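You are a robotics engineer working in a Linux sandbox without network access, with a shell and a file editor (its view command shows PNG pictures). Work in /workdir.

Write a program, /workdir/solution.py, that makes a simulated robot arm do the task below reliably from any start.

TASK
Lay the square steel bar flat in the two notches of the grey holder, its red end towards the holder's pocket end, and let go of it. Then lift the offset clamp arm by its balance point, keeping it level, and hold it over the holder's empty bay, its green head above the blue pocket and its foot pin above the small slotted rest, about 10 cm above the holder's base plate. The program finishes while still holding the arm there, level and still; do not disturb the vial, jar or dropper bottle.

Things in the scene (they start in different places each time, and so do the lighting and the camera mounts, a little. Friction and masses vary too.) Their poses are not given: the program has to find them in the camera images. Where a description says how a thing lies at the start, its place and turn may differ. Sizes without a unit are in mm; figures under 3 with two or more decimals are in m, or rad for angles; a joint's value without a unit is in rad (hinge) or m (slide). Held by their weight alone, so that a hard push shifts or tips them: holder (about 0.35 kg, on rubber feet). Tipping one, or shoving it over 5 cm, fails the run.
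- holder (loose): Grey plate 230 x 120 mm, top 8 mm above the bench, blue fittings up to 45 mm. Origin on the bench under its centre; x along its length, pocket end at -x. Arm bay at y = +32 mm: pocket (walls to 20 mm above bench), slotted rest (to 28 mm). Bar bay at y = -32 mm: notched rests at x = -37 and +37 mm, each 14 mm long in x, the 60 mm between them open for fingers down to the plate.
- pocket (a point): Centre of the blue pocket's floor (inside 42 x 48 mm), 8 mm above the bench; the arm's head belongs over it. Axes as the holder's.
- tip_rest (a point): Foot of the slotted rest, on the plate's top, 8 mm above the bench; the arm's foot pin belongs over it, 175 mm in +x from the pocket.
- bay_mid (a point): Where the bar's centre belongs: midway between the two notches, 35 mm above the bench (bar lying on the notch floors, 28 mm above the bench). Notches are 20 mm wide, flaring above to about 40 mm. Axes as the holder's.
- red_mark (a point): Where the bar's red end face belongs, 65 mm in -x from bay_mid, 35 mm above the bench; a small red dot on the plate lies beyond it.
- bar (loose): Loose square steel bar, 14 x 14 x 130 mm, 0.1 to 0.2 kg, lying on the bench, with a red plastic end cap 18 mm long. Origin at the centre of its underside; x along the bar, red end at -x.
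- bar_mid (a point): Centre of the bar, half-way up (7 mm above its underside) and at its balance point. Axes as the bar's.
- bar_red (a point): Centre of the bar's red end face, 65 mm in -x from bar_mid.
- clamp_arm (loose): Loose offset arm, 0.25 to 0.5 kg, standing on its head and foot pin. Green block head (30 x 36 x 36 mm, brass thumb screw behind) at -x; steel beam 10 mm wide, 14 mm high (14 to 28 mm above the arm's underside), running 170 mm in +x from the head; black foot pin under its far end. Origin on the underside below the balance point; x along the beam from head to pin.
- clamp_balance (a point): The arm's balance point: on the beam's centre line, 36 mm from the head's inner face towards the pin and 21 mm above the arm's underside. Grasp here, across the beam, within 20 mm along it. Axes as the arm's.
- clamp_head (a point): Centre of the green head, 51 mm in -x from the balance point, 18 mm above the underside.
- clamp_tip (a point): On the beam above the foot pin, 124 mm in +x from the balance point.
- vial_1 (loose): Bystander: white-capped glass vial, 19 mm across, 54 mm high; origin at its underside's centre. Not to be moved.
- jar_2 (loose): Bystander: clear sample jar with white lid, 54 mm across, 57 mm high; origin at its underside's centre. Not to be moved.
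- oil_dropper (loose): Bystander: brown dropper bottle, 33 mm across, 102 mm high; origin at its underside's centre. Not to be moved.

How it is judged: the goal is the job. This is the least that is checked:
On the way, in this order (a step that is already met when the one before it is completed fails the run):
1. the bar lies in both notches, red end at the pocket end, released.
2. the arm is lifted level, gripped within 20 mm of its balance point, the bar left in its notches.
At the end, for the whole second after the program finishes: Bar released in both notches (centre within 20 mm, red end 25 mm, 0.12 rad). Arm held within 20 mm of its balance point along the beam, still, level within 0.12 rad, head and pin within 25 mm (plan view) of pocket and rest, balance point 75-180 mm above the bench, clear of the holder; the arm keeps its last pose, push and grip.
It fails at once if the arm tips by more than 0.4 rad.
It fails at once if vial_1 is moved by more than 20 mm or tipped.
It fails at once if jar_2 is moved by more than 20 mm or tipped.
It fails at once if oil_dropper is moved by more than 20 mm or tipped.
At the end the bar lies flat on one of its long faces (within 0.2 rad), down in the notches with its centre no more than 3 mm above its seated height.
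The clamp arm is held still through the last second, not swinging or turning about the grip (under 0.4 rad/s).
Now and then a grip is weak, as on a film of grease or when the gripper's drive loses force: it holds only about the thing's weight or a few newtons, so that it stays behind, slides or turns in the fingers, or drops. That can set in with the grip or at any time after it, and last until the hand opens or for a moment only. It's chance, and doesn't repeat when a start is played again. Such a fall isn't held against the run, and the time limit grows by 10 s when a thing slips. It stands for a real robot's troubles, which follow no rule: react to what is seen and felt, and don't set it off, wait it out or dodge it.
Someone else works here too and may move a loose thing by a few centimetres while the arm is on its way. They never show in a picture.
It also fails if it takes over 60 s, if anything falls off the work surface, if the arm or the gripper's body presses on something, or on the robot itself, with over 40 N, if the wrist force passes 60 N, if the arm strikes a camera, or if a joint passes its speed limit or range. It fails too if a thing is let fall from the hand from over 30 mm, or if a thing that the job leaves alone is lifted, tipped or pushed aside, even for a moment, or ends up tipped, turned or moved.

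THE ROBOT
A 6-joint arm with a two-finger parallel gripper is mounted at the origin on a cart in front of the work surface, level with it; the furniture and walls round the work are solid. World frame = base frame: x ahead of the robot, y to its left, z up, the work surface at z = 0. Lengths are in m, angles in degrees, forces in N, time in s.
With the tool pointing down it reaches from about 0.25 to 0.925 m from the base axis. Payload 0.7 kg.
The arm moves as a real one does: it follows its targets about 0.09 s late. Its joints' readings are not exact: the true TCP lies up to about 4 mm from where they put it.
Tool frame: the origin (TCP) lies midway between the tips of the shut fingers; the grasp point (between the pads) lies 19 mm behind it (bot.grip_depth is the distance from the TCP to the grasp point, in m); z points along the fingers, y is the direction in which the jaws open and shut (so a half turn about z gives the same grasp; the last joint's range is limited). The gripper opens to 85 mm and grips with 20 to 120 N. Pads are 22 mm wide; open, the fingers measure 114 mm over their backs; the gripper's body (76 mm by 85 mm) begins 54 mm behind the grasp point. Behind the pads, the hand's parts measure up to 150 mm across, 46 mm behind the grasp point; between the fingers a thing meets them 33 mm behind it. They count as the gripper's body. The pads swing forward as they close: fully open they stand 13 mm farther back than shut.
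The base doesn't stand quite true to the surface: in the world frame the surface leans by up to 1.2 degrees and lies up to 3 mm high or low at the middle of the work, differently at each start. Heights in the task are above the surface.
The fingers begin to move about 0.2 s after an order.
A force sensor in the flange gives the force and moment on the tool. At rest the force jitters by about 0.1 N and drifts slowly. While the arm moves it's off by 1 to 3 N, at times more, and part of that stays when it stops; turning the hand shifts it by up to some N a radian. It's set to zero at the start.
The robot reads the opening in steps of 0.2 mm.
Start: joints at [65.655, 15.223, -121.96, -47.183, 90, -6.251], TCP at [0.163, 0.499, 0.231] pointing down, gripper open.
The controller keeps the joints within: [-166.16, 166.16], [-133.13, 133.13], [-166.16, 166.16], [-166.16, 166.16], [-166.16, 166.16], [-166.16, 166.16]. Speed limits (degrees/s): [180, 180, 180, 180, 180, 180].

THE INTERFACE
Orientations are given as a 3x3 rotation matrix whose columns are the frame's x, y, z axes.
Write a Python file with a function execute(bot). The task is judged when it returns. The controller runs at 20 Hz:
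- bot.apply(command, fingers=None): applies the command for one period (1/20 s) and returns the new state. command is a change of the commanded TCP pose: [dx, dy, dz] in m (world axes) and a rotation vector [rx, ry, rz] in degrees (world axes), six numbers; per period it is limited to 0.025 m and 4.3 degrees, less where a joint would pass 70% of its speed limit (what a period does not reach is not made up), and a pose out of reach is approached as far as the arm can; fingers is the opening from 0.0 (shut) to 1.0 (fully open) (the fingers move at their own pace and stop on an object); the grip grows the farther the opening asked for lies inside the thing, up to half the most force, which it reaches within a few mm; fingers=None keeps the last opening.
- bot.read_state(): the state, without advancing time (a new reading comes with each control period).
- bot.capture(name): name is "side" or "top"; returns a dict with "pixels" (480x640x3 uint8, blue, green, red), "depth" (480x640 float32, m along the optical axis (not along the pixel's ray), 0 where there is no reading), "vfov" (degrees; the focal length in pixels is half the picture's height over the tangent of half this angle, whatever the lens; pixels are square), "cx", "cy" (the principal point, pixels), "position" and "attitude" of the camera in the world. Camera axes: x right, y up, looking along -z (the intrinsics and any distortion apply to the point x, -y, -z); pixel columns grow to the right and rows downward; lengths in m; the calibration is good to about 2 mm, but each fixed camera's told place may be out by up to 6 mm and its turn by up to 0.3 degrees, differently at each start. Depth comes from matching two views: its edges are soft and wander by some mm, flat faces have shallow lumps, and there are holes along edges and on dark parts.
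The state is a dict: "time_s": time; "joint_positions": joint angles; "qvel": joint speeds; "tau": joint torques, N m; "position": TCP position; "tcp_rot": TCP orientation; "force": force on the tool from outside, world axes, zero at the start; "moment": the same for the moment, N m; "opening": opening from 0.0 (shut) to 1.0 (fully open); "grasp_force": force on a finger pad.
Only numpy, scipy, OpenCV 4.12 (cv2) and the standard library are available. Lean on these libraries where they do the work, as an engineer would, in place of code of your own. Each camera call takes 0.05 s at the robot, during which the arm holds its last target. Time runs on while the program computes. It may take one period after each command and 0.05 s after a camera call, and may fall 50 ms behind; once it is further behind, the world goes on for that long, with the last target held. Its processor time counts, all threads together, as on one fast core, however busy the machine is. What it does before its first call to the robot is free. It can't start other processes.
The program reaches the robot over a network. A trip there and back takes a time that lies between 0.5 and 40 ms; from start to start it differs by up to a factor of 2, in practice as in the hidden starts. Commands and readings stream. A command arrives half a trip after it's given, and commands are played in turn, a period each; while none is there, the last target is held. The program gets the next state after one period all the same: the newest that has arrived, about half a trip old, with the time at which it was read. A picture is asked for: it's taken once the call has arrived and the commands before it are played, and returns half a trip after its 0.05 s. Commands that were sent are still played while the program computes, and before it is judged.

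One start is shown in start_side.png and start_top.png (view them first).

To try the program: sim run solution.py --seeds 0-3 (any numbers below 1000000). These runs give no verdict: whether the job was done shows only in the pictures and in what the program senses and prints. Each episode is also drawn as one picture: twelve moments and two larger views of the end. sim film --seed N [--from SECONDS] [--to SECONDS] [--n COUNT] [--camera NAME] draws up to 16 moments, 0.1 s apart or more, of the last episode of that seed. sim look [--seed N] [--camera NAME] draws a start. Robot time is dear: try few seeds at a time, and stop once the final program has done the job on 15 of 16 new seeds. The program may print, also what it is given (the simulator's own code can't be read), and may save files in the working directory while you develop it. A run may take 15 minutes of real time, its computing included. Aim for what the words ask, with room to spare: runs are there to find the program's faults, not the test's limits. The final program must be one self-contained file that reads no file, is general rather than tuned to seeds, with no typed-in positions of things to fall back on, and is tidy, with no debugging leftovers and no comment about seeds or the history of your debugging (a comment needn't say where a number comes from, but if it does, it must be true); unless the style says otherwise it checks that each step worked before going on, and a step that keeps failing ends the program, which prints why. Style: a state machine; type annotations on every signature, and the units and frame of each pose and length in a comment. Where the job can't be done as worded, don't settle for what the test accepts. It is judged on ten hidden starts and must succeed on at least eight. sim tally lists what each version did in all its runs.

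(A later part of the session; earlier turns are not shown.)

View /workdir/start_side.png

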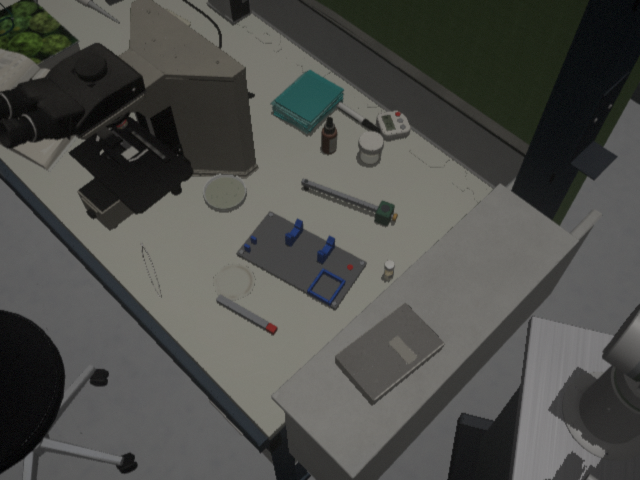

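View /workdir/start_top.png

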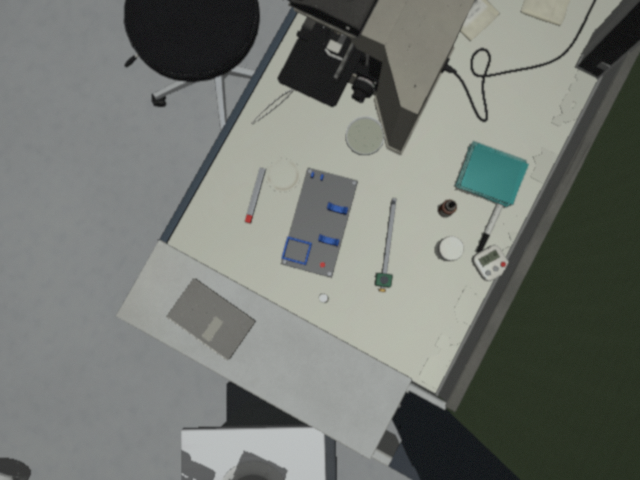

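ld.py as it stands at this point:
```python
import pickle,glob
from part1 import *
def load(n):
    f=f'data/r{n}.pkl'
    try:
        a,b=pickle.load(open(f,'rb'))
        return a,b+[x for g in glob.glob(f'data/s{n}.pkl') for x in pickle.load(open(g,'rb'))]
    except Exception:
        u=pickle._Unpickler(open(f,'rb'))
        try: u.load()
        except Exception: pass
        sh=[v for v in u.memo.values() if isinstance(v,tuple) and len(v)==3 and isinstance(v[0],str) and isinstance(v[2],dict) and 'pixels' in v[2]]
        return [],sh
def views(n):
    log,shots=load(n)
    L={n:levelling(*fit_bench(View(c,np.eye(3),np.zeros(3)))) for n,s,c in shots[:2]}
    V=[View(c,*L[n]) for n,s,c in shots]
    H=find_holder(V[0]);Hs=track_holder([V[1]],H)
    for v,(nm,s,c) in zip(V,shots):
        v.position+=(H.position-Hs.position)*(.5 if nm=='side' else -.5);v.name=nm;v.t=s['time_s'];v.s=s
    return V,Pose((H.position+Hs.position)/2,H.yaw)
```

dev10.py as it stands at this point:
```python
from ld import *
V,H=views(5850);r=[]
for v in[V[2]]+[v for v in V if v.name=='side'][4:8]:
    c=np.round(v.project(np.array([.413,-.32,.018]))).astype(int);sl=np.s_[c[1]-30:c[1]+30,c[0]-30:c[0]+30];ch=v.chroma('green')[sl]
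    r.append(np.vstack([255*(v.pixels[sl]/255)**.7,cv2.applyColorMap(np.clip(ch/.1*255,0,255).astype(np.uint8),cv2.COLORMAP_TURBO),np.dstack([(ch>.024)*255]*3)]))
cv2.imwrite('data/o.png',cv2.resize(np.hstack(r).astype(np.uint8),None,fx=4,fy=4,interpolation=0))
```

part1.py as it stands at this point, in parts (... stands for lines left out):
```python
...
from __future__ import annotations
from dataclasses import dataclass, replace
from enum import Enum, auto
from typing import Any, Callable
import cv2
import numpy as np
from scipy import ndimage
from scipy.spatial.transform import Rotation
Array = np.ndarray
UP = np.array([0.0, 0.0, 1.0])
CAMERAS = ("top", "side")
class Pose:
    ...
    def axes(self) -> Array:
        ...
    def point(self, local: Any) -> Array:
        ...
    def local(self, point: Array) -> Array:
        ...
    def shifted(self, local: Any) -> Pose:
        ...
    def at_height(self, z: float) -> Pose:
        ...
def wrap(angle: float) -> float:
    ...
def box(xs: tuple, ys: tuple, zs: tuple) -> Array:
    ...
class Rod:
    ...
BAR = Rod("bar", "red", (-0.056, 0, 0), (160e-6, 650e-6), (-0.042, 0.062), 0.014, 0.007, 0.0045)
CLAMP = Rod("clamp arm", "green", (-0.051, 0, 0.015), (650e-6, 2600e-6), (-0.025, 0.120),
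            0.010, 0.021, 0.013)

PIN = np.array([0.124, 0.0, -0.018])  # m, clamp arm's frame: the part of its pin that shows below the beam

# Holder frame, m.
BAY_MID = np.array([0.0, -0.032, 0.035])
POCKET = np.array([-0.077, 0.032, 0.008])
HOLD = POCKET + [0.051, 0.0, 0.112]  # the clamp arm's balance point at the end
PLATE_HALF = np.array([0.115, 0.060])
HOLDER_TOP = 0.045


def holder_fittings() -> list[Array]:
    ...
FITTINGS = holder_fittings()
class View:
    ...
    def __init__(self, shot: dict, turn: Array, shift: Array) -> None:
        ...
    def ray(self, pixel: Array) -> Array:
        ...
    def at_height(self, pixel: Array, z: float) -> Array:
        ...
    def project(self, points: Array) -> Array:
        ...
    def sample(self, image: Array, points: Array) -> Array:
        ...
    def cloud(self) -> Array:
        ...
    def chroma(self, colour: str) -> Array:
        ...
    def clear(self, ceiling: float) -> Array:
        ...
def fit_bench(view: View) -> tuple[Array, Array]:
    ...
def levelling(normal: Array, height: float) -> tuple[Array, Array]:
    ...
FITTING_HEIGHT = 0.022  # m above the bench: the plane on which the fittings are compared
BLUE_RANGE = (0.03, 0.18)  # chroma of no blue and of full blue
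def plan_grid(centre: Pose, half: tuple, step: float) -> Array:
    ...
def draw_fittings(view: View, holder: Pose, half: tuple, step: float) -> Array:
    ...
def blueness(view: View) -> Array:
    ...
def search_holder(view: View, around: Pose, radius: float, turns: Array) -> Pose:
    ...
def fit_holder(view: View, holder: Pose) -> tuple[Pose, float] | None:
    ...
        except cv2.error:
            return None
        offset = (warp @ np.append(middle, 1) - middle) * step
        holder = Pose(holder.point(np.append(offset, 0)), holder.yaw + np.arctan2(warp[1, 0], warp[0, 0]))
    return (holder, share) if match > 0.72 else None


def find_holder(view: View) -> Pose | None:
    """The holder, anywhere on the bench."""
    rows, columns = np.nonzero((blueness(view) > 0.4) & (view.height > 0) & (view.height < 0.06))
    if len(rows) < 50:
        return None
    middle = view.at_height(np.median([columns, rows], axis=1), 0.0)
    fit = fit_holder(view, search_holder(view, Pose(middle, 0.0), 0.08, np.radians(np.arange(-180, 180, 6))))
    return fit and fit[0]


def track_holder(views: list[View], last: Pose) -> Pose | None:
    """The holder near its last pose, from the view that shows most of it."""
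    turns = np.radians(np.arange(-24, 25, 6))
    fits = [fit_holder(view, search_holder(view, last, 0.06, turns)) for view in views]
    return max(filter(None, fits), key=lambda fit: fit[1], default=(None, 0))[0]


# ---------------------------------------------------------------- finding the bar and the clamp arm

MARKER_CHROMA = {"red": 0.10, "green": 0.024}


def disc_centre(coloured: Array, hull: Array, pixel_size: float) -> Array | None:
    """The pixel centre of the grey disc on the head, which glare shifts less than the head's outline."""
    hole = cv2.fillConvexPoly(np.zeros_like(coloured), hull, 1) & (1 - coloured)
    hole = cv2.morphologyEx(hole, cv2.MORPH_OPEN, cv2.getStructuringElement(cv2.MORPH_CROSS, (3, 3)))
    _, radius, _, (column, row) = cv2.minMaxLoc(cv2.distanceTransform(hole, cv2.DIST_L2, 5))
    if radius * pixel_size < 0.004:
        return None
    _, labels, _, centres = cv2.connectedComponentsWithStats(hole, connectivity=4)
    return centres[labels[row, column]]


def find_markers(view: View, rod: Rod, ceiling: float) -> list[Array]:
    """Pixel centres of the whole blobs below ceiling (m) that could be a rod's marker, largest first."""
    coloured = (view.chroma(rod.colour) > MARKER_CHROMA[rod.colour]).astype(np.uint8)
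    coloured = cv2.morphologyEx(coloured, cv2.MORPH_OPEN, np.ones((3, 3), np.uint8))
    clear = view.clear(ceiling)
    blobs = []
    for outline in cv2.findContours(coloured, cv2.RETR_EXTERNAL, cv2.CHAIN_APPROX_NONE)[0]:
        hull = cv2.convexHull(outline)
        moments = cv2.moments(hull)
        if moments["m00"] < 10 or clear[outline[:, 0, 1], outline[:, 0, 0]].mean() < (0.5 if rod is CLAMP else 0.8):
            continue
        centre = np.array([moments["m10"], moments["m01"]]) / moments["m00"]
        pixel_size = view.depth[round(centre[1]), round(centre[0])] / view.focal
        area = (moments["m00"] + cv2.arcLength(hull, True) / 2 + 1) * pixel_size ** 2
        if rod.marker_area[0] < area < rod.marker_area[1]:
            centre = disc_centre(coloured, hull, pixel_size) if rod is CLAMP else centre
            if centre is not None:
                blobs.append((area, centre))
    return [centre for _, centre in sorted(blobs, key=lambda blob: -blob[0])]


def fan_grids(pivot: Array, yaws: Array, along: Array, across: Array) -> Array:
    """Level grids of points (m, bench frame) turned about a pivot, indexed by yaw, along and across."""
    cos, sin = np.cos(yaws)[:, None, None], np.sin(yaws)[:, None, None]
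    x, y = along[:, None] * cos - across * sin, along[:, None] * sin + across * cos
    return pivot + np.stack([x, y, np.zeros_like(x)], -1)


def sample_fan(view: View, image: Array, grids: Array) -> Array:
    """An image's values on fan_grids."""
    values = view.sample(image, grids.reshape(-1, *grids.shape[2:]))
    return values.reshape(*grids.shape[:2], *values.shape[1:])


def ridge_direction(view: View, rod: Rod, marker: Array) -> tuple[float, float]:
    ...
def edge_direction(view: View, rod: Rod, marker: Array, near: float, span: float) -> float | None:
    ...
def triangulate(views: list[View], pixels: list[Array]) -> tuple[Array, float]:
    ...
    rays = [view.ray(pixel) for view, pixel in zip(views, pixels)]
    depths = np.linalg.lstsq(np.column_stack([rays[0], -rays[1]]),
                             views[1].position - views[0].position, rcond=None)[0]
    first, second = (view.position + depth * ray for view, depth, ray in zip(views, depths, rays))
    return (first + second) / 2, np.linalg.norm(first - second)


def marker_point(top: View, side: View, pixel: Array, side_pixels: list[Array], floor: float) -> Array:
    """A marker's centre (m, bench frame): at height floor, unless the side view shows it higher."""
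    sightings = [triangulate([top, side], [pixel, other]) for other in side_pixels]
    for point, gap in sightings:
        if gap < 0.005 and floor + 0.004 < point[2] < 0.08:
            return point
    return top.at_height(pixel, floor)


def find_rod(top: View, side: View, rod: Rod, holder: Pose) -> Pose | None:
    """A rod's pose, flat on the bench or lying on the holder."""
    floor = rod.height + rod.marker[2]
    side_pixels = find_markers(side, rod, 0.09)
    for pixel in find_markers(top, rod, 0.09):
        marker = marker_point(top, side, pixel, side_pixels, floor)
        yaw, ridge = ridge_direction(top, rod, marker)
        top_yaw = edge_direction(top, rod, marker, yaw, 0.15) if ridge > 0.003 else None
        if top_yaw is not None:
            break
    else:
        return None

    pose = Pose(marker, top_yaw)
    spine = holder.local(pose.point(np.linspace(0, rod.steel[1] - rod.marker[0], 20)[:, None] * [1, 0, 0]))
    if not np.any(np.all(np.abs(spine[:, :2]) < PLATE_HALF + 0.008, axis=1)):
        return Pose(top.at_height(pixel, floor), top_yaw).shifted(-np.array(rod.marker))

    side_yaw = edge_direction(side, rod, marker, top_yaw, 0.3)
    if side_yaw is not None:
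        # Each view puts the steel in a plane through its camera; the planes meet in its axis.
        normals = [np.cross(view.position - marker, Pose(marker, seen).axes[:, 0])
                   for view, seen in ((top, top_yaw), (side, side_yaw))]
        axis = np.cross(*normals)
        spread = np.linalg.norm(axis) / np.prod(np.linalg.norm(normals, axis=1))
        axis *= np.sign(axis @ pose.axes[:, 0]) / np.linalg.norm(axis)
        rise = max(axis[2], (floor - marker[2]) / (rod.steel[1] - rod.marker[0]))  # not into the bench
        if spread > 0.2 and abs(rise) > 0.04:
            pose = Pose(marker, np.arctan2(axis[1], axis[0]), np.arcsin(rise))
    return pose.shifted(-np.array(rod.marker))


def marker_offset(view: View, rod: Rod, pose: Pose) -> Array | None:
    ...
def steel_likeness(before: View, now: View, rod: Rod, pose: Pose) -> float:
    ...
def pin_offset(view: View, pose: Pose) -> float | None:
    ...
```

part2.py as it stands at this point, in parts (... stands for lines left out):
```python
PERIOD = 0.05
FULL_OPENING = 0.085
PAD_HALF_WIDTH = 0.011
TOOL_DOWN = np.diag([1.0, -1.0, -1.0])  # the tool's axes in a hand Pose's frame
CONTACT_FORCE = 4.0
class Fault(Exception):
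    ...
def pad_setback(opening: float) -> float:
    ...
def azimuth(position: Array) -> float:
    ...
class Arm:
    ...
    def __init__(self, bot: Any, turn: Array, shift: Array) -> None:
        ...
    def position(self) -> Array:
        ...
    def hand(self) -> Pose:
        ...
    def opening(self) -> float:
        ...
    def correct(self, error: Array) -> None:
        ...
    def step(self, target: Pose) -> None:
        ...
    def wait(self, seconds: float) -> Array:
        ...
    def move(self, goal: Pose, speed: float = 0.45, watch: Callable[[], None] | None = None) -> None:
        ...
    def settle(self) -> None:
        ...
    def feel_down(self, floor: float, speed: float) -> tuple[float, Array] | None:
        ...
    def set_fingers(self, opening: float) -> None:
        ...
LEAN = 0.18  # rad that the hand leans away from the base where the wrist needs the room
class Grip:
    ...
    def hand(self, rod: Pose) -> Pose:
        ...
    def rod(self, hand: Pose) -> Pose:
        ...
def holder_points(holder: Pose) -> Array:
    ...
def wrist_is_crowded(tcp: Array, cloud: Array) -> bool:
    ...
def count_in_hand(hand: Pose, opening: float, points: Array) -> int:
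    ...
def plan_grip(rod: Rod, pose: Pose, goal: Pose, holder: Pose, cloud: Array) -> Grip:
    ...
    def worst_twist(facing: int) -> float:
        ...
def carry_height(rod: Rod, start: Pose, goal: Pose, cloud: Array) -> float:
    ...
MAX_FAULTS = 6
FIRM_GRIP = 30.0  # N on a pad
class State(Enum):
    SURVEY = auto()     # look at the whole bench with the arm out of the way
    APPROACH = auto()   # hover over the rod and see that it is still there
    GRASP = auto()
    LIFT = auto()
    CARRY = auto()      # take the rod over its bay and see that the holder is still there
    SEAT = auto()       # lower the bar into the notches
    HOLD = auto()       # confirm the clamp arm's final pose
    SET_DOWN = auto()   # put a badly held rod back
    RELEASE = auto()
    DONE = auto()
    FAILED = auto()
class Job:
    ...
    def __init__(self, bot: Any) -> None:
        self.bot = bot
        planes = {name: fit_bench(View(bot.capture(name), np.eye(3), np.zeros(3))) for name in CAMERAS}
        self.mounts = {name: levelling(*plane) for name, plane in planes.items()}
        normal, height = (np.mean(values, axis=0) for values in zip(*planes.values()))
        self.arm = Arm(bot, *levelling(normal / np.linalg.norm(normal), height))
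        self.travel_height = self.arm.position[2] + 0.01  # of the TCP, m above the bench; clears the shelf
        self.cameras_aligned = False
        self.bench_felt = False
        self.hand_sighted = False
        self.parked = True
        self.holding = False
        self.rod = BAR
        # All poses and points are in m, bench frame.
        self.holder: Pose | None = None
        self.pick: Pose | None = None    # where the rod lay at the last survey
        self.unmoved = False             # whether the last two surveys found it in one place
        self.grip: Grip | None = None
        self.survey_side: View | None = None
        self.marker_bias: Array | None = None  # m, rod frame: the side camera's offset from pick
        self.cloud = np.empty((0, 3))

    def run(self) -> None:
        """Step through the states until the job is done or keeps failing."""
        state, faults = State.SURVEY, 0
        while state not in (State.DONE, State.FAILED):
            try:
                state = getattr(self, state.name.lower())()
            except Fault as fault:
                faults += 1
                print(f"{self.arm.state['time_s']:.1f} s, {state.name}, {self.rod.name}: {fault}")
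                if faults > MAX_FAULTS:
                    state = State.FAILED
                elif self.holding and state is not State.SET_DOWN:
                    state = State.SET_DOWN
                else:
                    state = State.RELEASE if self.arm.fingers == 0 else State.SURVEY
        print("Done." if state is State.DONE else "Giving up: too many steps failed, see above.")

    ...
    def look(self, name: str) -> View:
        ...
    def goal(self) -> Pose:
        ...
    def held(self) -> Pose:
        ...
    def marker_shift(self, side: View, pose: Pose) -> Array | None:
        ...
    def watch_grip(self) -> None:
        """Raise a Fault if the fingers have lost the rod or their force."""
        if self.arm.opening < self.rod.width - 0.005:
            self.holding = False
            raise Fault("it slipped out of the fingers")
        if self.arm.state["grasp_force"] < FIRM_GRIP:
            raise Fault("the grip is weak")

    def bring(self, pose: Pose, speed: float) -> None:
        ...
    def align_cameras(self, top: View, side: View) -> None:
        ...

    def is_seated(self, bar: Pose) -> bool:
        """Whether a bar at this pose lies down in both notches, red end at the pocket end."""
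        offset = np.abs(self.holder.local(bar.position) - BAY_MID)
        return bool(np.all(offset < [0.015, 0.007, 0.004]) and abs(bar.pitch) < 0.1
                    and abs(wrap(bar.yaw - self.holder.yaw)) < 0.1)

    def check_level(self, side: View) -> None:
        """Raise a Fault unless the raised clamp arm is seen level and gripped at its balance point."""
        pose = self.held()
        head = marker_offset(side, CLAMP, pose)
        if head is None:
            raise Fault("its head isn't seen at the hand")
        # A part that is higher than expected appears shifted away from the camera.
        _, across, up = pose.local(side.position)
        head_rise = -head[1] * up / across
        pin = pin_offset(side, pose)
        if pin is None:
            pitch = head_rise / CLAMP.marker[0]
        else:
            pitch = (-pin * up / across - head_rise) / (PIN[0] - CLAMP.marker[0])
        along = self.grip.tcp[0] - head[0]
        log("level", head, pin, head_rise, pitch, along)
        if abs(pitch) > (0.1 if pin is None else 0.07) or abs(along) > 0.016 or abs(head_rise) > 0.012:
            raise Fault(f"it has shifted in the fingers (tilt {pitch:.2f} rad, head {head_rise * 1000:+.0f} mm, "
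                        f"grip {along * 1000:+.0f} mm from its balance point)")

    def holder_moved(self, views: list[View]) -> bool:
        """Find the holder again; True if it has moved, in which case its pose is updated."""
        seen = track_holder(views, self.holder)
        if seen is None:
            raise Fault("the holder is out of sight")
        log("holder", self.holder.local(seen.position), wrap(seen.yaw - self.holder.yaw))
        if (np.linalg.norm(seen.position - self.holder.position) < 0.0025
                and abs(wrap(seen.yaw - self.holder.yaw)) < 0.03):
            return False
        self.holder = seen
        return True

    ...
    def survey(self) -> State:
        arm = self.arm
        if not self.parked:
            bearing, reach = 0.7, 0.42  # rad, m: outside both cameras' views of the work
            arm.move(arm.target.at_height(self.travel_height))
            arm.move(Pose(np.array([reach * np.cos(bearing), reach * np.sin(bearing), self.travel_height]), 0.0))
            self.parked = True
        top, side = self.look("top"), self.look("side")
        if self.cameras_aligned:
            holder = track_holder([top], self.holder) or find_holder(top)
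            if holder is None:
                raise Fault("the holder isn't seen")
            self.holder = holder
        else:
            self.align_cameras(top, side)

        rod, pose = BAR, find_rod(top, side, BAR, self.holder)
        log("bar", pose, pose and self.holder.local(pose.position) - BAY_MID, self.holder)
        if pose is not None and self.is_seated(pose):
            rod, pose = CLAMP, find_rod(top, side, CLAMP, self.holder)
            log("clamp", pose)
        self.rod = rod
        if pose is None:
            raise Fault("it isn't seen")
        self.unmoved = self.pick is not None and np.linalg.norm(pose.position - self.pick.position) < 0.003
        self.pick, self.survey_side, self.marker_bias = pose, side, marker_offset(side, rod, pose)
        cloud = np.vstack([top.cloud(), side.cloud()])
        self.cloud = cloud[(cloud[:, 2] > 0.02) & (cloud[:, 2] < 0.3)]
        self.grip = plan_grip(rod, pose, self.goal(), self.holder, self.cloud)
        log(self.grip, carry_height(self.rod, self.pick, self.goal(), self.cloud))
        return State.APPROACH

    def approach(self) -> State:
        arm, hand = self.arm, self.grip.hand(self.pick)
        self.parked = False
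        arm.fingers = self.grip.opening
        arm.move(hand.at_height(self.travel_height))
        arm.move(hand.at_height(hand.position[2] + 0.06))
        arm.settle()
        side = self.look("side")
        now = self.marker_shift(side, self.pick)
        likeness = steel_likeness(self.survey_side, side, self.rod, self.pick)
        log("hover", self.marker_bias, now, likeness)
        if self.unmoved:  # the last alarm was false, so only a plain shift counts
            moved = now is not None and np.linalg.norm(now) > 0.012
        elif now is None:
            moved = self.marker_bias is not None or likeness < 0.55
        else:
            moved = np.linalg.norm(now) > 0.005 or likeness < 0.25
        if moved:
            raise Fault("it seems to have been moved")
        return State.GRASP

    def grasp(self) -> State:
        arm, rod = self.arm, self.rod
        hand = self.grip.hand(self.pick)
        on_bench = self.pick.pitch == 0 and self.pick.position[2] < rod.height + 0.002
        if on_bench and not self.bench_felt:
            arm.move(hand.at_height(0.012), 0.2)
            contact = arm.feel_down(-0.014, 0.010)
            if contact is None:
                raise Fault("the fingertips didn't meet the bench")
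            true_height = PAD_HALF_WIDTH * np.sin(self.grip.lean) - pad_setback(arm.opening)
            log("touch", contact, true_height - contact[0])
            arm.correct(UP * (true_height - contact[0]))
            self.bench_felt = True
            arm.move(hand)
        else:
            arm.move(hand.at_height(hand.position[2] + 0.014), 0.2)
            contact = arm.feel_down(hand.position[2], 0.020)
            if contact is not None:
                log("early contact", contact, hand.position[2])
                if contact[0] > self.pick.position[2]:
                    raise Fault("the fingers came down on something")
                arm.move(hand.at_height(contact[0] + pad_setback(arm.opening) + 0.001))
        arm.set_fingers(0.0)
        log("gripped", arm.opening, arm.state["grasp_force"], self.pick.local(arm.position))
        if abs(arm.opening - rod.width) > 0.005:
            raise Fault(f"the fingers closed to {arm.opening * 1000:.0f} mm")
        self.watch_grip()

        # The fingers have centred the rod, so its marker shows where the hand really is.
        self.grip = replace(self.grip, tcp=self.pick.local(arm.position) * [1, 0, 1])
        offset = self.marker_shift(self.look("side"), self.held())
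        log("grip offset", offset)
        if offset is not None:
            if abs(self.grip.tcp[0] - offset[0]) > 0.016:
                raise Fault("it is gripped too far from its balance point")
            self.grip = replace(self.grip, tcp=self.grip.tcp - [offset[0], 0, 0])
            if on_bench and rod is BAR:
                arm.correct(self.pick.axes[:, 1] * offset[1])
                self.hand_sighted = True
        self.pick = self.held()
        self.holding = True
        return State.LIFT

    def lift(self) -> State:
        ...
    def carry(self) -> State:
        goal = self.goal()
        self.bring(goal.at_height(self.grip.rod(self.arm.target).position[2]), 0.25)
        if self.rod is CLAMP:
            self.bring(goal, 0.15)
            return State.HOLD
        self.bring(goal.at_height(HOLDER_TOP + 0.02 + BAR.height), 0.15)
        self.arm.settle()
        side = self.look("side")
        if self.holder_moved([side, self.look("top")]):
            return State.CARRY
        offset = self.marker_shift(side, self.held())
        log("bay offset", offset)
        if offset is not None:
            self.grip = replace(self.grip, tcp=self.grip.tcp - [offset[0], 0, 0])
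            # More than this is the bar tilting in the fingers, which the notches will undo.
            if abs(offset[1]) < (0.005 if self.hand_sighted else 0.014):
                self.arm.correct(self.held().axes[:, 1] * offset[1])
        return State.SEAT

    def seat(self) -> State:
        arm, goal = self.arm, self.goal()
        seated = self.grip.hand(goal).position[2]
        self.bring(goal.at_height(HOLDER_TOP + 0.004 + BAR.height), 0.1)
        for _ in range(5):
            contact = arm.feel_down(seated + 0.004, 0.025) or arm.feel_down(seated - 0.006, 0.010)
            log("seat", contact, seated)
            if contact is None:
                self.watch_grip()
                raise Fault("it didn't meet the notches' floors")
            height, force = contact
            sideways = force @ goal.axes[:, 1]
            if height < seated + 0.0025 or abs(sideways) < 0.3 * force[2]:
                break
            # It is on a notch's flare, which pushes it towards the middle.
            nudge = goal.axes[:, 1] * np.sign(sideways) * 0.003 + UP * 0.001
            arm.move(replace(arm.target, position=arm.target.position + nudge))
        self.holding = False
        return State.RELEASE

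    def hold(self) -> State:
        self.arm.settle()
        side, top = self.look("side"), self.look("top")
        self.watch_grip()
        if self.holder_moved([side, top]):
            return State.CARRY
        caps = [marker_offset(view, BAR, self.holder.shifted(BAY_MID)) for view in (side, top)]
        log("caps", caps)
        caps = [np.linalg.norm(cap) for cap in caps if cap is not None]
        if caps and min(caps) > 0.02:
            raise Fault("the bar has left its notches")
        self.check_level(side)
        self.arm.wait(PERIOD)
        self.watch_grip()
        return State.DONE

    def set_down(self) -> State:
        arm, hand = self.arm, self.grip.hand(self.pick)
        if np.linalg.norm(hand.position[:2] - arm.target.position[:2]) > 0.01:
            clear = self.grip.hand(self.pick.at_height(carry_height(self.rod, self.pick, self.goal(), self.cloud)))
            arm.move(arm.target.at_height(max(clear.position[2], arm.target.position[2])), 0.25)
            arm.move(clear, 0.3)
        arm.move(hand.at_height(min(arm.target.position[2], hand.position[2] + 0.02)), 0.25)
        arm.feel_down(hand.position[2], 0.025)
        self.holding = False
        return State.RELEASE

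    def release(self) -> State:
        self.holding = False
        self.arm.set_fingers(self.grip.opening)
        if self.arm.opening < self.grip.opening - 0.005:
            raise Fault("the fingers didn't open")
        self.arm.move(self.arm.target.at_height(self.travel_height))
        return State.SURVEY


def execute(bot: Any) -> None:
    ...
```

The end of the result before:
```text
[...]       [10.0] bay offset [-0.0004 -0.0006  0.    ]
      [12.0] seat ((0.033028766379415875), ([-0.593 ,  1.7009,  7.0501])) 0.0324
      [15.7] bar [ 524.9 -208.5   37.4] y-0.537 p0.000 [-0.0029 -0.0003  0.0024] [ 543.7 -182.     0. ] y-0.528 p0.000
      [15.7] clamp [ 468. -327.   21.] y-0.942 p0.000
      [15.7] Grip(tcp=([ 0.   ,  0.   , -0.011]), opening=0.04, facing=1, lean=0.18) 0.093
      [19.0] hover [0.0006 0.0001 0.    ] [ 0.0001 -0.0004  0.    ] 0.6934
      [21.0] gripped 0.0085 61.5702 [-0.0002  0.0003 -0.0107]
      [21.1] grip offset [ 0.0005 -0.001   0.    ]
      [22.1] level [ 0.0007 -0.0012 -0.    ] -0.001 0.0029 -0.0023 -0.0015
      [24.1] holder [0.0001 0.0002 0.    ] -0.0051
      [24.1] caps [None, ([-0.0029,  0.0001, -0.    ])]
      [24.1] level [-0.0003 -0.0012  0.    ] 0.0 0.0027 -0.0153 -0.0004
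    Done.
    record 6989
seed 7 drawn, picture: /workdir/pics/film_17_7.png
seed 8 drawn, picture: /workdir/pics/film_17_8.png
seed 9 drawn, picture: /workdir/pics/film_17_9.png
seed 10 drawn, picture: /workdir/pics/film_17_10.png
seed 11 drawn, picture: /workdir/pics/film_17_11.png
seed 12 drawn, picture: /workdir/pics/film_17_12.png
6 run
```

```bash
cd /workdir; cat > dev10.py <<'E'
from ld import *
V,H=views(100);r=[]
for v in[v for v in V if v.name=='side'][1:7]:
    c=np.round(v.project(np.array([.56,.02,.007]))).astype(int);sl=np.s_[c[1]-45:c[1]+35,c[0]-40:c[0]+40];ch=v.chroma('red')[sl]
    r.append(np.vstack([255*(v.pixels[sl]/255)**.7,cv2.applyColorMap(np.clip(ch/.4*255,0,255).astype(np.uint8),cv2.COLORMAP_TURBO),np.dstack([(ch>.1)*255,v.clear(.052)[sl]*128,v.measured[sl]*100])]))
cv2.imwrite('data/o.png',cv2.resize(np.hstack(r).astype(np.uint8),None,fx=3.5,fy=3.5,interpolation=0))
E
python3 dev10.py
```

View /workdir/data/o.png

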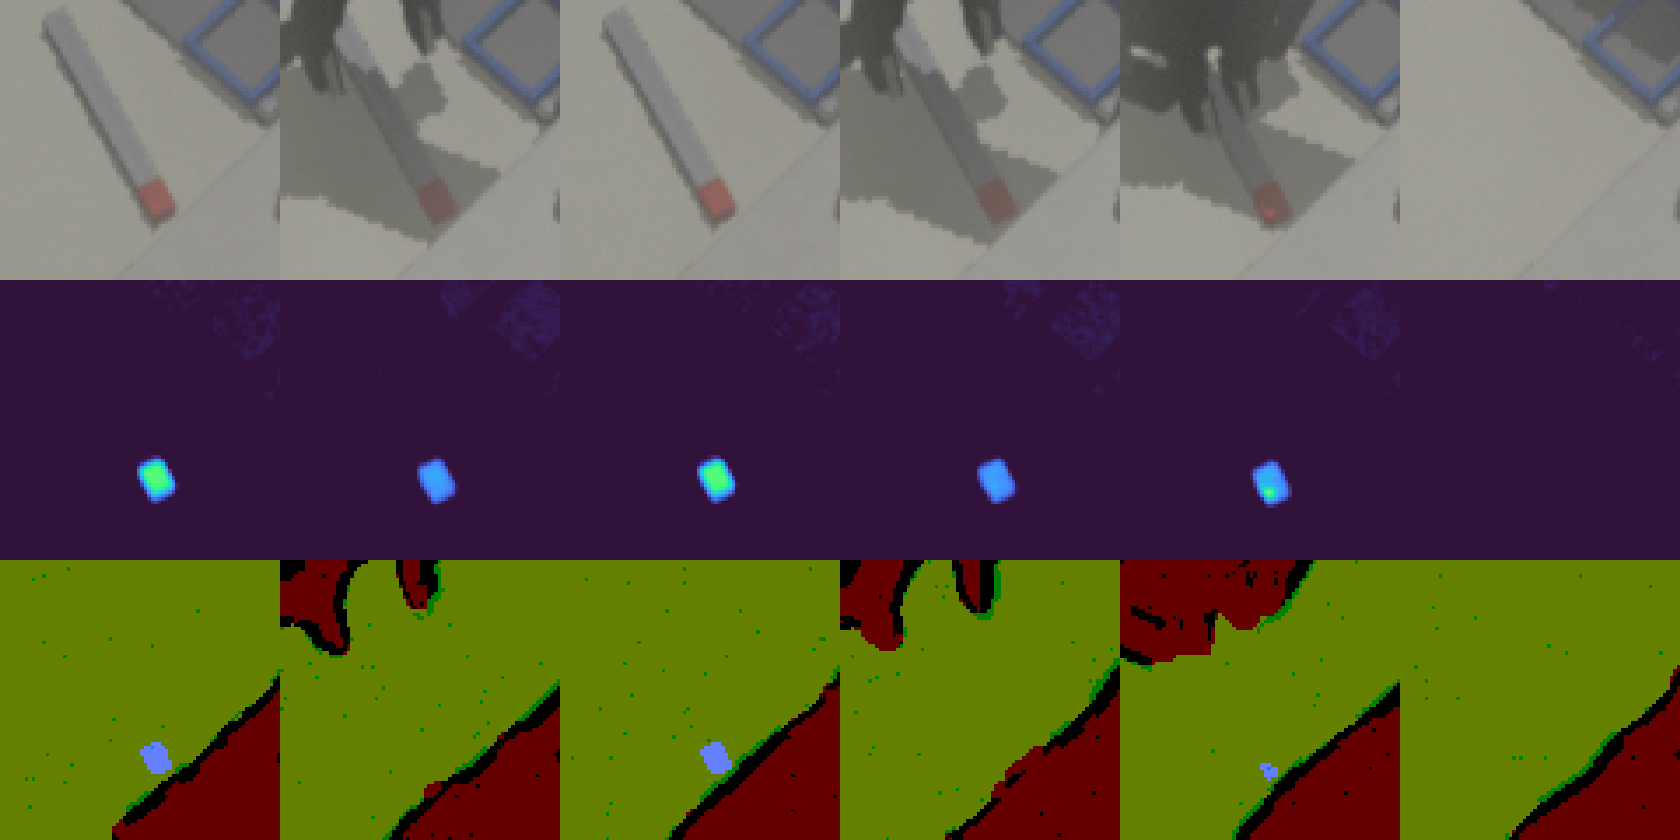

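```bash
cd /workdir; python3 - <<'E'
import re
s=open('part1.py').read()
def sub(name,new):
    global s
    m=re.search(r'^( *)def '+name+r'\(.*?(?=^\n\n(?:def|class|#|@|[A-Z])|^\n\1def |^\n    # --|\Z)',s,re.S|re.M)
    s=s[:m.start()]+new+s[m.end():]
s=s.replace('MARKER_CHROMA = {"red": 0.10, "green": 0.024}','''# By colour: the least chroma of a blob, and the share of its peak at which its outline is drawn.
MARKER_CHROMA = {"red": (0.03, 0.4), "green": (0.014, 0.3)}''')
sub('find_markers','''def find_markers(view: View, rod: Rod, ceiling: float) -> list[Array]:
    """Pixel centres of the blobs below ceiling (m) that could be a rod's marker, largest first."""
    least, share = MARKER_CHROMA[rod.colour]
    chroma, clear = view.chroma(rod.colour), view.clear(ceiling)
    tinted = cv2.morphologyEx((chroma > least).astype(np.uint8), cv2.MORPH_OPEN, np.ones((2, 2), np.uint8))
    count, labels, stats, _ = cv2.connectedComponentsWithStats(tinted, connectivity=4)
    markers = []
    for label in range(1, count):
        left, upper, width, height, size = stats[label]
        if not 20 < size < 2500:
            continue
        window = np.s_[max(upper - 2, 0):upper + height + 2, max(left - 2, 0):left + width + 2]
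        own = labels[window] == label
        peak = np.percentile(chroma[window][own], 90)
        blob = (chroma[window] > max(least, share * peak)) & ndimage.binary_dilation(own)
        if peak < 1.6 * least or clear[window][blob].mean() < (0.6 if rod is CLAMP else 0.9):
            continue
        pieces = ndimage.label(blob, np.ones((3, 3)))[0]
        sizes = np.bincount(pieces[blob])
        blob = (blob & (sizes[pieces] > 0.25 * sizes.max())).astype(np.uint8)
        filled = cv2.fillConvexPoly(np.zeros_like(blob), cv2.convexHull(cv2.findNonZero(blob)), 1)
        pixel_size = np.median(view.depth[window][blob > 0]) / view.focal
        area = filled.sum() * pixel_size ** 2
        if rod.marker_area[0] < area < rod.marker_area[1]:
            centre = disc_centre(filled - blob, pixel_size) if rod is CLAMP else cv2.findNonZero(filled).mean(axis=0)[0]
            if centre is not None:
                markers.append((area, centre + [window[1].start, window[0].start]))
    return [centre for _, centre in sorted(markers, key=lambda marker: -marker[0])]
''')
s=s.replace('''def disc_centre(coloured: Array, hull: Array, pixel_size: float) -> Array | None:
    """The pixel centre of the grey disc on the head, which glare shifts less than the head's outline."""
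    hole = cv2.fillConvexPoly(np.zeros_like(coloured), hull, 1) & (1 - coloured)
''','''def disc_centre(hole: Array, pixel_size: float) -> Array | None:
    """The pixel centre of the head's grey disc, from a mask of what isn't green inside its outline."""
''')
sub('find_holder','''def find_holder(view: View) -> Pose | None:
    """The holder, anywhere on the bench."""
    density = cv2.GaussianBlur(blueness(view) ** 2 * (np.abs(view.height - 0.03) < 0.035), (0, 0), 20)
    middle = view.at_height(np.array(cv2.minMaxLoc(density)[3]), 0.0)
    fit = fit_holder(view, search_holder(view, Pose(middle, 0.0), 0.09, np.radians(np.arange(-180, 180, 6))))
    return fit and fit[0]
''')
sub('marker_point','''def marker_point(top: View, side: View, pixel: Array, side_pixels: list[Array], floor: float) -> Array:
    """A marker's centre (m, bench frame): at height floor, unless it is plainly seen to be higher."""
    for other in side_pixels:
        point, gap = triangulate([top, side], [pixel, other])
        if gap < 0.005 and floor - 0.01 < point[2] < 0.09:
            return point if point[2] > floor + 0.004 else top.at_height(pixel, floor)
    height = top.height[round(pixel[1]), round(pixel[0])]
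    return top.at_height(pixel, height if height > floor + 0.01 else floor)
''')
s=s.replace("find_markers(side, rod, 0.09)","find_markers(side, rod, 0.1)").replace("find_markers(top, rod, 0.09)","find_markers(top, rod, 0.1)")
open('part1.py','w').write(s)
E
cat > dev11.py <<'E'
from ld import *
import sys,time,copy
np.set_printoptions(precision=1,suppress=True,linewidth=220)
rng=np.random.default_rng(0)
def var(v,k):
    v=copy.copy(v)
    if k==1: v.pixels=(v.pixels*.7+45+rng.normal(0,1.5,v.pixels.shape)).astype(np.float32)
    if k==2: v.pixels=(v.pixels*np.array([.55,.63,.6])+rng.normal(0,2,v.pixels.shape)).clip(0).astype(np.float32)
    return v
f=lambda o:'None' if o is None else str(o[:2]*1000)
for n in sys.argv[1:]:
    V,H=views(n);print('==',n)
    i=[i for i in range(len(V)-1) if V[i].name=='top' and V[i+1].name=='side' and V[i].s['position'][1]>.15]
    for j,rod in((i[0],BAR),(i[-1],BAR),(i[-1],CLAMP)):
        t=time.time();p0=find_rod(V[j],V[j+1],rod,H);t=time.time()-t;r=[]
        for k in(1,2):
            p=find_rod(var(V[j],k),var(V[j+1],k),rod,H);r.append(p and (p0.local(p.position)*1000,round(float(p.yaw-p0.yaw),3),round(float(p.pitch),2)))
        print(rod.name,round(t,2),(H.local(p0.position))*1000,p0.pitch,f(marker_offset(V[j+1],rod,p0)),*r, len(find_markers(V[j],rod,.1)),len(find_markers(V[j+1],rod,.1)))
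    print('holder',[(h:=find_holder(var(V[0],k))) and H.local(h.position)*1000 for k in(0,1,2)])
    for v in V:
        if v.name=='side' and 5<v.s['opening']*85<13:
            rod=CLAMP if v.s['opening']*85<10 else BAR
            R=v.s['tcp_rot'];p=Pose(v.s['position']+[0,0,rod.bite],np.arctan2(R[1,0],R[0,0]))
            o=[marker_offset(var(v,k),rod,p) for k in(0,1,2)]
            if o[0] is None or any(x is None or np.linalg.norm(x-o[0])>.0012 for x in o): print('   held',rod.name,round(v.t,1),*map(f,o))
E
python3 dev11.py 9098 8958 1630 5326 9093 5850 5252 3916 100 8036 6989
```

```text
== 9098
bar 0.06 [ 116.1 -307.4    7. ] 0.0 None (array([-454.1,   18.3,    0. ]), 1.193, 0.0) (array([-454.8,   18.4,    0. ]), 1.193, 0.0) 2 2
bar 0.08 [  0.3 -32.   35.4] 0.0 [0.3 0.1] (array([ 0.1, -0.2,  0.6]), 0.0, 0.0) (array([-0.1, -0.1, -0.4]), 0.0, 0.0) 2 2
clamp arm 0.05 [-106.8 -108.2   21. ] 0.0 [-0.3  1.2] (array([-0.3,  0.6,  0. ]), -0.006, 0.0) (array([0.3, 0.3, 0. ]), 0.0, 0.0) 1 1
holder [array([-0., -0.,  0.]), array([0.1, 0. , 0. ]), array([-0. ,  0.1,  0. ])]
   held clamp arm 20.2 [0.2 2. ] [-0.1  1.5] [1.1 0.5]
== 8958
bar 0.03 [ 210.8 -202.6    7. ] 0.0 None (array([-104.1,  354.9,    0. ]), -0.383, 0.0) (array([-103.8,  354.4,    0. ]), -0.383, 0.0) 2 1
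bar 0.06 [  0.1 -33.   35.2] 0.0 [-0.1 -0. ] (array([-0.1, -0.1,  1.8]), 0.0, 0.0) (array([-0. , -0. , -0.2]), 0.0, 0.0) 2 1
clamp arm 0.04 [ -61.6 -122.    21. ] 0.0 [-0.5  0.3] (array([ 0.7, -0.3,  0. ]), 0.0, 0.0) (array([ 1. , -0.2,  0. ]), 0.0, 0.0) 1 1
holder [array([0., 0., 0.]), array([0. , 0.1, 0. ]), array([-0., -0.,  0.])]
== 1630
bar 0.03 [-48.7 196.2   7. ] 0.0 [-1.5 -0.7] (array([0., 0., 0.]), 0.0, 0.0) (array([ 0.6, -0.1,  0. ]), 0.0, 0.0) 2 2
bar 0.06 [ -0.3 -32.8  36.5] 0.0 [-0.1 -0. ] (array([0.2, 0.3, 1.1]), 0.0, 0.0) (array([ 0.3,  0.2, -0.6]), 0.0, 0.0) 2 2
clamp arm 0.05 [ -96.4 -136.    21. ] 0.0 [ 0.1 -0.5] (array([-0.1,  0.2,  0. ]), 0.0, 0.0) (array([0.4, 0.1, 0. ]), 0.0, 0.0) 1 1
holder [array([0., 0., 0.]), array([0.1, 0.2, 0. ]), array([-0. , -0.1,  0. ])]
== 5326
bar 0.04 [ 54.  114.6   7. ] 0.0 [-1.1  0.1] (array([-0.2, -0.1,  0. ]), 0.0, 0.0) (array([-0.4, -0.1,  0. ]), 0.0, 0.0) 2 2
bar 0.05 [ -0.2 -32.6  36.4] 0.0 [-0. -0.] (array([-0.1, -0.1,  1.4]), 0.0, 0.0) (array([0.3, 0.3, 0.5]), 0.0, 0.0) 2 2
clamp arm 0.04 [  15.3 -254.9   21. ] 0.0 [0.8 0.6] (array([0.1, 0.4, 0. ]), 0.0, 0.0) (array([0. , 0.5, 0. ]), 0.0, 0.0) 1 1
holder [array([ 0., -0.,  0.]), array([0. , 0.1, 0. ]), array([-0.1,  0. ,  0. ])]
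== 9093
bar 0.03 [ -8.6 214.4   7. ] 0.0 [ 0.5 -0.6] (array([-0.4, -0.1,  0. ]), 0.0, 0.0) (array([0., 0., 0.]), 0.0, 0.0) 1 1
bar 0.04 [  0.3 -33.8  34.2] 0.0 [0.3 0.1] (array([-0.1, -0.1,  1. ]), 0.0, 0.0) (array([ 0.3,  0.2, -0. ]), 0.006, 0.0) 1 1
clamp arm 0.03 [   7.3 -107.1   21. ] 0.0 [-1.2  1.3] (array([-0.2, -0.4,  0. ]), 0.0, 0.0) (array([-0.1,  0. ,  0. ]), 0.0, 0.0) 1 1
holder [array([0., 0., 0.]), array([0.1, 0.1, 0. ]), array([-0.1, -0.2,  0. ])]
== 5850
bar 0.04 [  91.3 -246.5    7. ] 0.0 None (array([ 200.3, -425.1,    0. ]), -3.418, 0.0) (array([ 200. , -425.3,    0. ]), -3.418, 0.0) 2 1
bar 0.06 [  0.4 -33.6  36.5] 0.0 [-0.1 -0. ] (array([ 0.1, -0. ,  0.8]), 0.0, 0.0) (array([-0.1,  0.3,  1.7]), 0.0, 0.0) 2 1
clamp arm 0.04 [ -62.9 -184.2   21. ] 0.0 [0.  1.5] (array([-0.2, -0.3,  0. ]), 0.0, 0.0) (array([0.2, 0.7, 0. ]), 0.0, 0.0) 1 1
holder [array([0., 0., 0.]), array([0.1, 0.1, 0. ]), array([-0., -0.,  0.])]
== 5252
bar 0.03 [ 123.5 -262.4    7. ] 0.0 None (array([ 357.7, -224.1,    0. ]), -3.02, 0.0) (array([ 356.7, -224.1,    0. ]), -3.02, 0.0) 2 1
bar 0.06 [  1.2 -34.   35.2] 0.0 [-0.1 -0. ] (array([-0.3,  0.3,  1.9]), 0.0, 0.0) (array([-0. ,  0.1,  1.5]), 0.0, 0.0) 2 1
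clamp arm 0.04 [ -25.5 -181.7   21. ] 0.0 [-1.3  0.5] (array([0., 0., 0.]), 0.0, 0.0) (array([ 0.3, -0.4,  0. ]), 0.0, 0.0) 1 1
holder [array([0., 0., 0.]), array([0., 0., 0.]), array([0.4, 0.4, 0. ])]
== 3916
bar 0.03 [ 178.1 -299.     7. ] 0.0 None (array([-329. ,  328.3,    0. ]), -0.197, 0.0) (array([-329.1,  328.1,    0. ]), -0.197, 0.0) 2 2
bar 0.03 [ 178.5 -299.4    7. ] 0.0 None (array([-291. ,  133.5,   30.6]), 0.542, 0.0) (array([-290.7,  133.6,   30. ]), 0.542, 0.0) 2 1
clamp arm 0.03 [ -44.2 -259.1   21. ] 0.0 [0.6 1.3] (array([ 0.4, -0. ,  0. ]), 0.0, 0.0) (array([ 0.2, -0.1,  0. ]), 0.0, 0.0) 1 1
holder [array([0., 0., 0.]), array([0.2, 0.1, 0. ]), array([-0.2, -0. ,  0. ])]
== 100
bar 0.04 [-49.4 113.9   7. ] 0.0 [-1.   0.6] (array([-0.6, -0.1,  0. ]), 0.0, 0.0) (array([-0.5,  0.6,  0. ]), 0.0, 0.0) 2 1
bar 0.04 [ 136.1 -279.9    7. ] 0.0 None (array([ 127. , -252.4,   29.3]), -3.189, 0.0) (array([ 126.5, -252.4,   29.2]), -3.189, 0.0) 2 1
clamp arm 0.05 [  46.8 -223.7   21. ] 0.0 [-0.4  1.5] (array([ 0.7, -0.4,  0. ]), 0.0, 0.0) (array([-0.8,  0.5,  0. ]), 0.001, 0.0) 1 1
holder [array([0., 0., 0.]), array([0., 0., 0.]), array([-0. , -0.1,  0. ])]
   held bar 11.5 [-2.4  4.3] [-2.2  4.5] None
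   held bar 14.0 [-1.7  2.7] [-1.5  1.7] [-1.2  1. ]
   held clamp arm 26.1 [-1.2  2.5] [-2.4  2.5] [-1.6  2.5]
   held clamp arm 28.4 [-2.5  4.1] None [-2.1  4.3]
== 8036
bar 0.05 [-40.7 227.7   7. ] 0.0 [-1.1 -0.1] (array([0., 0., 0.]), 0.0, 0.0) (array([0., 0., 0.]), 0.0, 0.0) 2 1
bar 0.07 [ -1.1 -31.4  36.2] 0.0 [-0.2 -0.1] (array([-0.1,  0.1,  0.2]), 0.0, 0.0) (array([-0.4, -0.1,  1.7]), 0.0, 0.0) 2 1
clamp arm 0.05 [ -13.5 -106.3   21. ] 0.0 [-0.7 -1.2] (array([0.1, 0.1, 0. ]), 0.0, 0.0) (array([ 0.2, -0. ,  0. ]), 0.0, 0.0) 1 1
holder [array([-0., -0.,  0.]), array([0.1, 0.2, 0. ]), array([-0.1, -0.1,  0. ])]
== 6989
bar 0.04 [ 173.6 -128.3    7. ] 0.0 None (array([ 317.5, -266.2,    0. ]), -2.86, 0.0) (array([ 317.1, -266.3,    0. ]), -2.86, 0.0) 2 2
bar 0.08 [ -2.8 -32.3  38.3] 0.0 [-0. -0.] (array([ 0.2, -0.4, -0.2]), -0.001, 0.0) (array([ 0.5, -0.1, -0.9]), 0.0, 0.0) 2 1
clamp arm 0.05 [   7.8 -163.7   21. ] 0.0 [0.6 0.2] (array([0., 0., 0.]), 0.0, 0.0) (array([0.2, 0.1, 0. ]), 0.0, 0.0) 1 1
holder [array([0., 0., 0.]), array([0.1, 0. , 0. ]), array([-0.1,  0.1,  0. ])]
```

```bash
cd /workdir; python3 - <<'E'
s=open('part1.py').read()
s=s.replace("markers.append((area, centre","markers.append((area * peak, centre").replace("marker, largest first.","marker, plainest first.")
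s=s.replace('''        yaw, ridge = ridge_direction(top, rod, marker)
        top_yaw = edge_direction(top, rod, marker, yaw, 0.15) if ridge > 0.003 else None
''','''        by_holder = np.all(np.abs(holder.local(marker)[:2]) < PLATE_HALF + 0.06)
        if marker[2] > floor + 0.022 and not by_holder:
            continue  # the top of a bottle
        yaw, ridge = ridge_direction(top, rod, marker)
        top_yaw = edge_direction(top, rod, marker, yaw, 0.15) if ridge > 0.004 else None
''')
open('part1.py','w').write(s)

s=open('part2.py').read()
s=s.replace('''        offset = np.abs(self.holder.local(bar.position) - BAY_MID)
        return bool(np.all(offset < [0.015, 0.007, 0.004]) and abs(bar.pitch) < 0.1
                    and abs(wrap(bar.yaw - self.holder.yaw)) < 0.1)
''','''        notches = np.array([[-NOTCH_X, 0, 0], [NOTCH_X, 0, 0]])
        offsets = np.abs(self.holder.local(bar.point(notches)) - BAY_MID - notches)
        # Touch tells the height better than the cameras do.
        return bool(np.all(offsets < [0.015, 0.006, 0.009 if self.seat_felt else 0.003]))
''')
s=s.replace("        self.hand_sighted = False\n","        self.hand_sighted = False\n        self.seat_felt = False\n")
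s=s.replace('''            if height < seated + 0.0025 or abs''','''            self.seat_felt = height < seated + 0.0025
            if self.seat_felt or abs''')
s=s.replace('''        self.rod = rod
        if pose is None:
            raise Fault("it isn't seen")
''','''        self.rod = rod
        if pose is None:
            raise Fault("it isn't seen" if rod is BAR else "it isn't seen standing upright")
        self.seat_felt &= rod is CLAMP
''')
# a last look just before the fingers go round the rod
a=s.index('        side = self.look("side")\n        now = self.marker_shift');b=s.index("    def grasp(self)")
s=s[:a]+'''        side = self.look("side")
        shift = self.marker_shift(side, self.pick)
        likeness = steel_likeness(self.survey_side, side, self.rod, self.pick)
        log("hover", self.marker_bias, shift, likeness)
        if shift is None:
            doubt = self.marker_bias is not None or likeness < 0.55
        else:
            doubt = np.linalg.norm(shift) > 0.005 or likeness < 0.25
        if doubt and not self.unmoved:
            raise Fault("it seems to have been moved")
        arm.move(hand.at_height(max(self.pick.point(self.rod.marker)[2] + 0.007, self.pick.position[2] + 0.017)), 0.2)
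        shift = self.marker_shift(self.look("side"), self.pick)
        log("low", shift)
        if shift is not None and np.linalg.norm(shift) > 0.010:
            raise Fault("it has been moved")
        return State.GRASP

'''+s[b:]
s=s.replace("            arm.move(hand.at_height(0.012), 0.2)\n","            arm.move(hand.at_height(0.012), 0.1)\n")
s=s.replace("            arm.move(hand.at_height(hand.position[2] + 0.014), 0.2)\n","            arm.move(hand.at_height(self.pick.position[2] + 0.009), 0.1)\n")
s=s.replace('''    def check_level(self, side: View) -> None:
        """Raise a Fault unless the raised clamp arm is seen level and gripped at its balance point."""''','''    def check_level(self, side: View) -> Array:
        """Raise a Fault unless the raised clamp arm is seen level and gripped at its balance point.

        Returns how far its head and its pin have risen in the fingers (m).
        """''')
a=s.index("        pin = pin_offset(side, pose)");b=s.index("    def holder_moved")
s=s[:a]+'''        pin = pin_offset(side, pose)
        # With the pin hidden, the head's rise is put down to a turn about the grip.
        pin_rise = head_rise * PIN[0] / CLAMP.marker[0] if pin is None else -pin * up / across
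        pitch = (pin_rise - head_rise) / (PIN[0] - CLAMP.marker[0])
        along = self.grip.tcp[0] - head[0]
        log("level", head, pin, head_rise, pitch, along)
        if abs(pitch) > (0.11 if pin is None else 0.07) or abs(along) > 0.016 or abs(head_rise) > 0.012:
            raise Fault(f"it has shifted in the fingers (tilt {pitch:.2f} rad, head {head_rise * 1000:+.0f} mm, "
                        f"grip {along * 1000:+.0f} mm from its balance point)")
        return head_rise

'''+s[b:]
s=s.replace("def check_level(self, side: View) -> Array:","def check_level(self, side: View) -> float:").replace("Returns how far its head and its pin have risen in the fingers (m).","Returns how far its head has risen in the fingers (m).")
s=s.replace('''        self.check_level(side)
        self.arm.wait(PERIOD)
''','''        before = self.check_level(side)
        self.arm.wait(0.3)
        self.watch_grip()
        if abs(self.check_level(self.look("side")) - before) > 0.004:
            raise Fault("it is creeping in the fingers")
        self.arm.wait(PERIOD)
''')
a=s.index("    def set_down(self)");b=s.index("    def release(self)")
s=s[:a]+'''    def set_down(self) -> State:
        arm, here = self.arm, self.grip.rod(self.arm.target)
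        bay = self.goal().at_height(BAY_MID[2] if self.rod is BAR else POCKET[2] + CLAMP.height)
        weak = arm.state["grasp_force"] < FIRM_GRIP
        nearest = min((self.pick, bay), key=lambda place: np.linalg.norm(place.position[:2] - here.position[:2]))
        place = nearest if weak else self.pick
        if np.linalg.norm(place.position[:2] - here.position[:2]) > 0.005:
            height = max(here.position[2], carry_height(self.rod, here, place, self.cloud))
            arm.move(self.grip.hand(here.at_height(height)), 0.25)
            arm.move(self.grip.hand(place.at_height(height)), 0.3)
        hand = self.grip.hand(place)
        arm.move(hand.at_height(min(arm.target.position[2], hand.position[2] + 0.022)), 0.25)
        arm.feel_down(hand.position[2], 0.025)
        return State.RELEASE

'''+s[b:]
s=s.replace('''        self.holding = False
        return State.RELEASE

    def hold''','''        return State.RELEASE

    def hold''')
s=s.replace("elif self.holding and state is not State.SET_DOWN:","elif self.holding:")
open('part2.py','w').write(s)
s=open('part1.py').read()
s=s.replace("POCKET = np","NOTCH_X = 0.037\nPOCKET = np",1)
open('part1.py','w').write(s)
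E
python3 dev11.py 9098 8958 1630 5326 9093 5850 5252 3916 100 8036 6989 | grep '^bar'
```

```text
bar 0.06 [ 65.7 144.7   7. ] 0.0 [ 0.4 -0.1] (array([ 0.2, -0.4,  0. ]), 0.0, 0.0) (array([-0. ,  0.3,  0. ]), 0.0, 0.0) 2 2
bar 0.06 [  0.3 -32.   35.4] 0.0 [0.3 0.1] (array([ 0.1, -0.2,  0.6]), 0.0, 0.0) (array([-0.1, -0.1, -0.4]), 0.0, 0.0) 2 2
bar 0.04 [  6.3 105.5   7. ] 0.0 [ 0.2 -0.2] (array([0., 0., 0.]), 0.0, 0.0) (array([ 0.5, -0.3,  0. ]), 0.0, 0.0) 2 1
bar 0.07 [  0.1 -33.   35.2] 0.0 [-0.1 -0. ] (array([-0.1, -0.1,  1.8]), 0.0, 0.0) (array([-0. , -0. , -0.2]), 0.0, 0.0) 2 1
bar 0.03 [-48.7 196.2   7. ] 0.0 [-1.5 -0.7] (array([0., 0., 0.]), 0.0, 0.0) (array([ 0.6, -0.1,  0. ]), 0.0, 0.0) 2 2
bar 0.04 [ -0.3 -32.8  36.5] 0.0 [-0.1 -0. ] (array([0.2, 0.3, 1.1]), 0.0, 0.0) (array([ 0.3,  0.2, -0.6]), 0.0, 0.0) 2 2
bar 0.04 [ 54.  114.6   7. ] 0.0 [-1.1  0.1] (array([-0.2, -0.1,  0. ]), 0.0, 0.0) (array([-0.4, -0.1,  0. ]), 0.0, 0.0) 2 2
bar 0.06 [ -0.2 -32.6  36.4] 0.0 [-0. -0.] (array([-0.1, -0.1,  1.4]), 0.0, 0.0) (array([0.3, 0.3, 0.5]), 0.0, 0.0) 2 2
bar 0.04 [ -8.6 214.4   7. ] 0.0 [ 0.5 -0.6] (array([-0.4, -0.1,  0. ]), 0.0, 0.0) (array([0., 0., 0.]), 0.0, 0.0) 1 1
bar 0.06 [  0.3 -33.8  34.2] 0.0 [0.3 0.1] (array([-0.1, -0.1,  1. ]), 0.0, 0.0) (array([ 0.3,  0.2, -0. ]), 0.006, 0.0) 1 1
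bar 0.04 [-50.1 202.1   7. ] 0.0 [ 1.5 -1. ] (array([ 0.4, -0.2,  0. ]), 0.0, 0.0) (array([0.6, 0. , 0. ]), 0.0, 0.0) 2 1
bar 0.06 [  0.4 -33.6  36.5] 0.0 [-0.1 -0. ] (array([ 0.1, -0. ,  0.8]), 0.0, 0.0) (array([-0.1,  0.3,  1.7]), 0.0, 0.0) 2 1
bar 0.05 [-31.8 129.7   7. ] 0.0 None (array([-0.3,  0.2,  0. ]), 0.0, 0.0) (array([0.7, 0.2, 0. ]), 0.0, 0.0) 2 1
bar 0.08 [  1.2 -34.   35.2] 0.0 [-0.1 -0. ] (array([-0.3,  0.3,  1.9]), 0.0, 0.0) (array([-0. ,  0.1,  1.5]), 0.0, 0.0) 2 1
bar 0.04 [ 68.3 152.1   7. ] 0.0 [-0.8 -0.7] (array([-0.1,  0.7,  0. ]), 0.0, 0.0) (array([-0.2,  0.5,  0. ]), 0.0, 0.0) 2 2
bar 0.06 [ -0.1 -33.1  36.4] 0.0 [0.1 0. ] (array([-0.1, -0.6,  1.2]), -0.006, 0.0) (array([ 0.3, -0.7,  0.6]), -0.006, 0.0) 2 1
bar 0.04 [-49.4 113.9   7. ] 0.0 [-1.   0.6] (array([-0.6, -0.1,  0. ]), 0.0, 0.0) (array([-0.5,  0.6,  0. ]), 0.0, 0.0) 2 1
bar 0.06 [ -0.4 -32.4  36. ] 0.0 [-0.1 -0.1] (array([-0. , -0. ,  0.3]), 0.0, 0.0) (array([ 0.4, -0.1,  0.2]), 0.0, 0.0) 2 1
bar 0.05 [-40.7 227.7   7. ] 0.0 [-1.1 -0.1] (array([0., 0., 0.]), 0.0, 0.0) (array([0., 0., 0.]), 0.0, 0.0) 2 1
bar 0.06 [ -1.1 -31.4  36.2] 0.0 [-0.2 -0.1] (array([-0.1,  0.1,  0.2]), 0.0, 0.0) (array([-0.4, -0.1,  1.7]), 0.0, 0.0) 2 1
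bar 0.04 [-19.1 238.3   7. ] 0.0 [-2.  -0.4] (array([-0.1,  0.2,  0. ]), 0.0, 0.0) (array([0.4, 0.1, 0. ]), 0.0, 0.0) 2 2
bar 0.07 [ -2.8 -32.3  38.3] 0.0 [-0. -0.] (array([ 0.2, -0.4, -0.2]), -0.001, 0.0) (array([ 0.5, -0.1, -0.9]), 0.0, 0.0) 2 1
```

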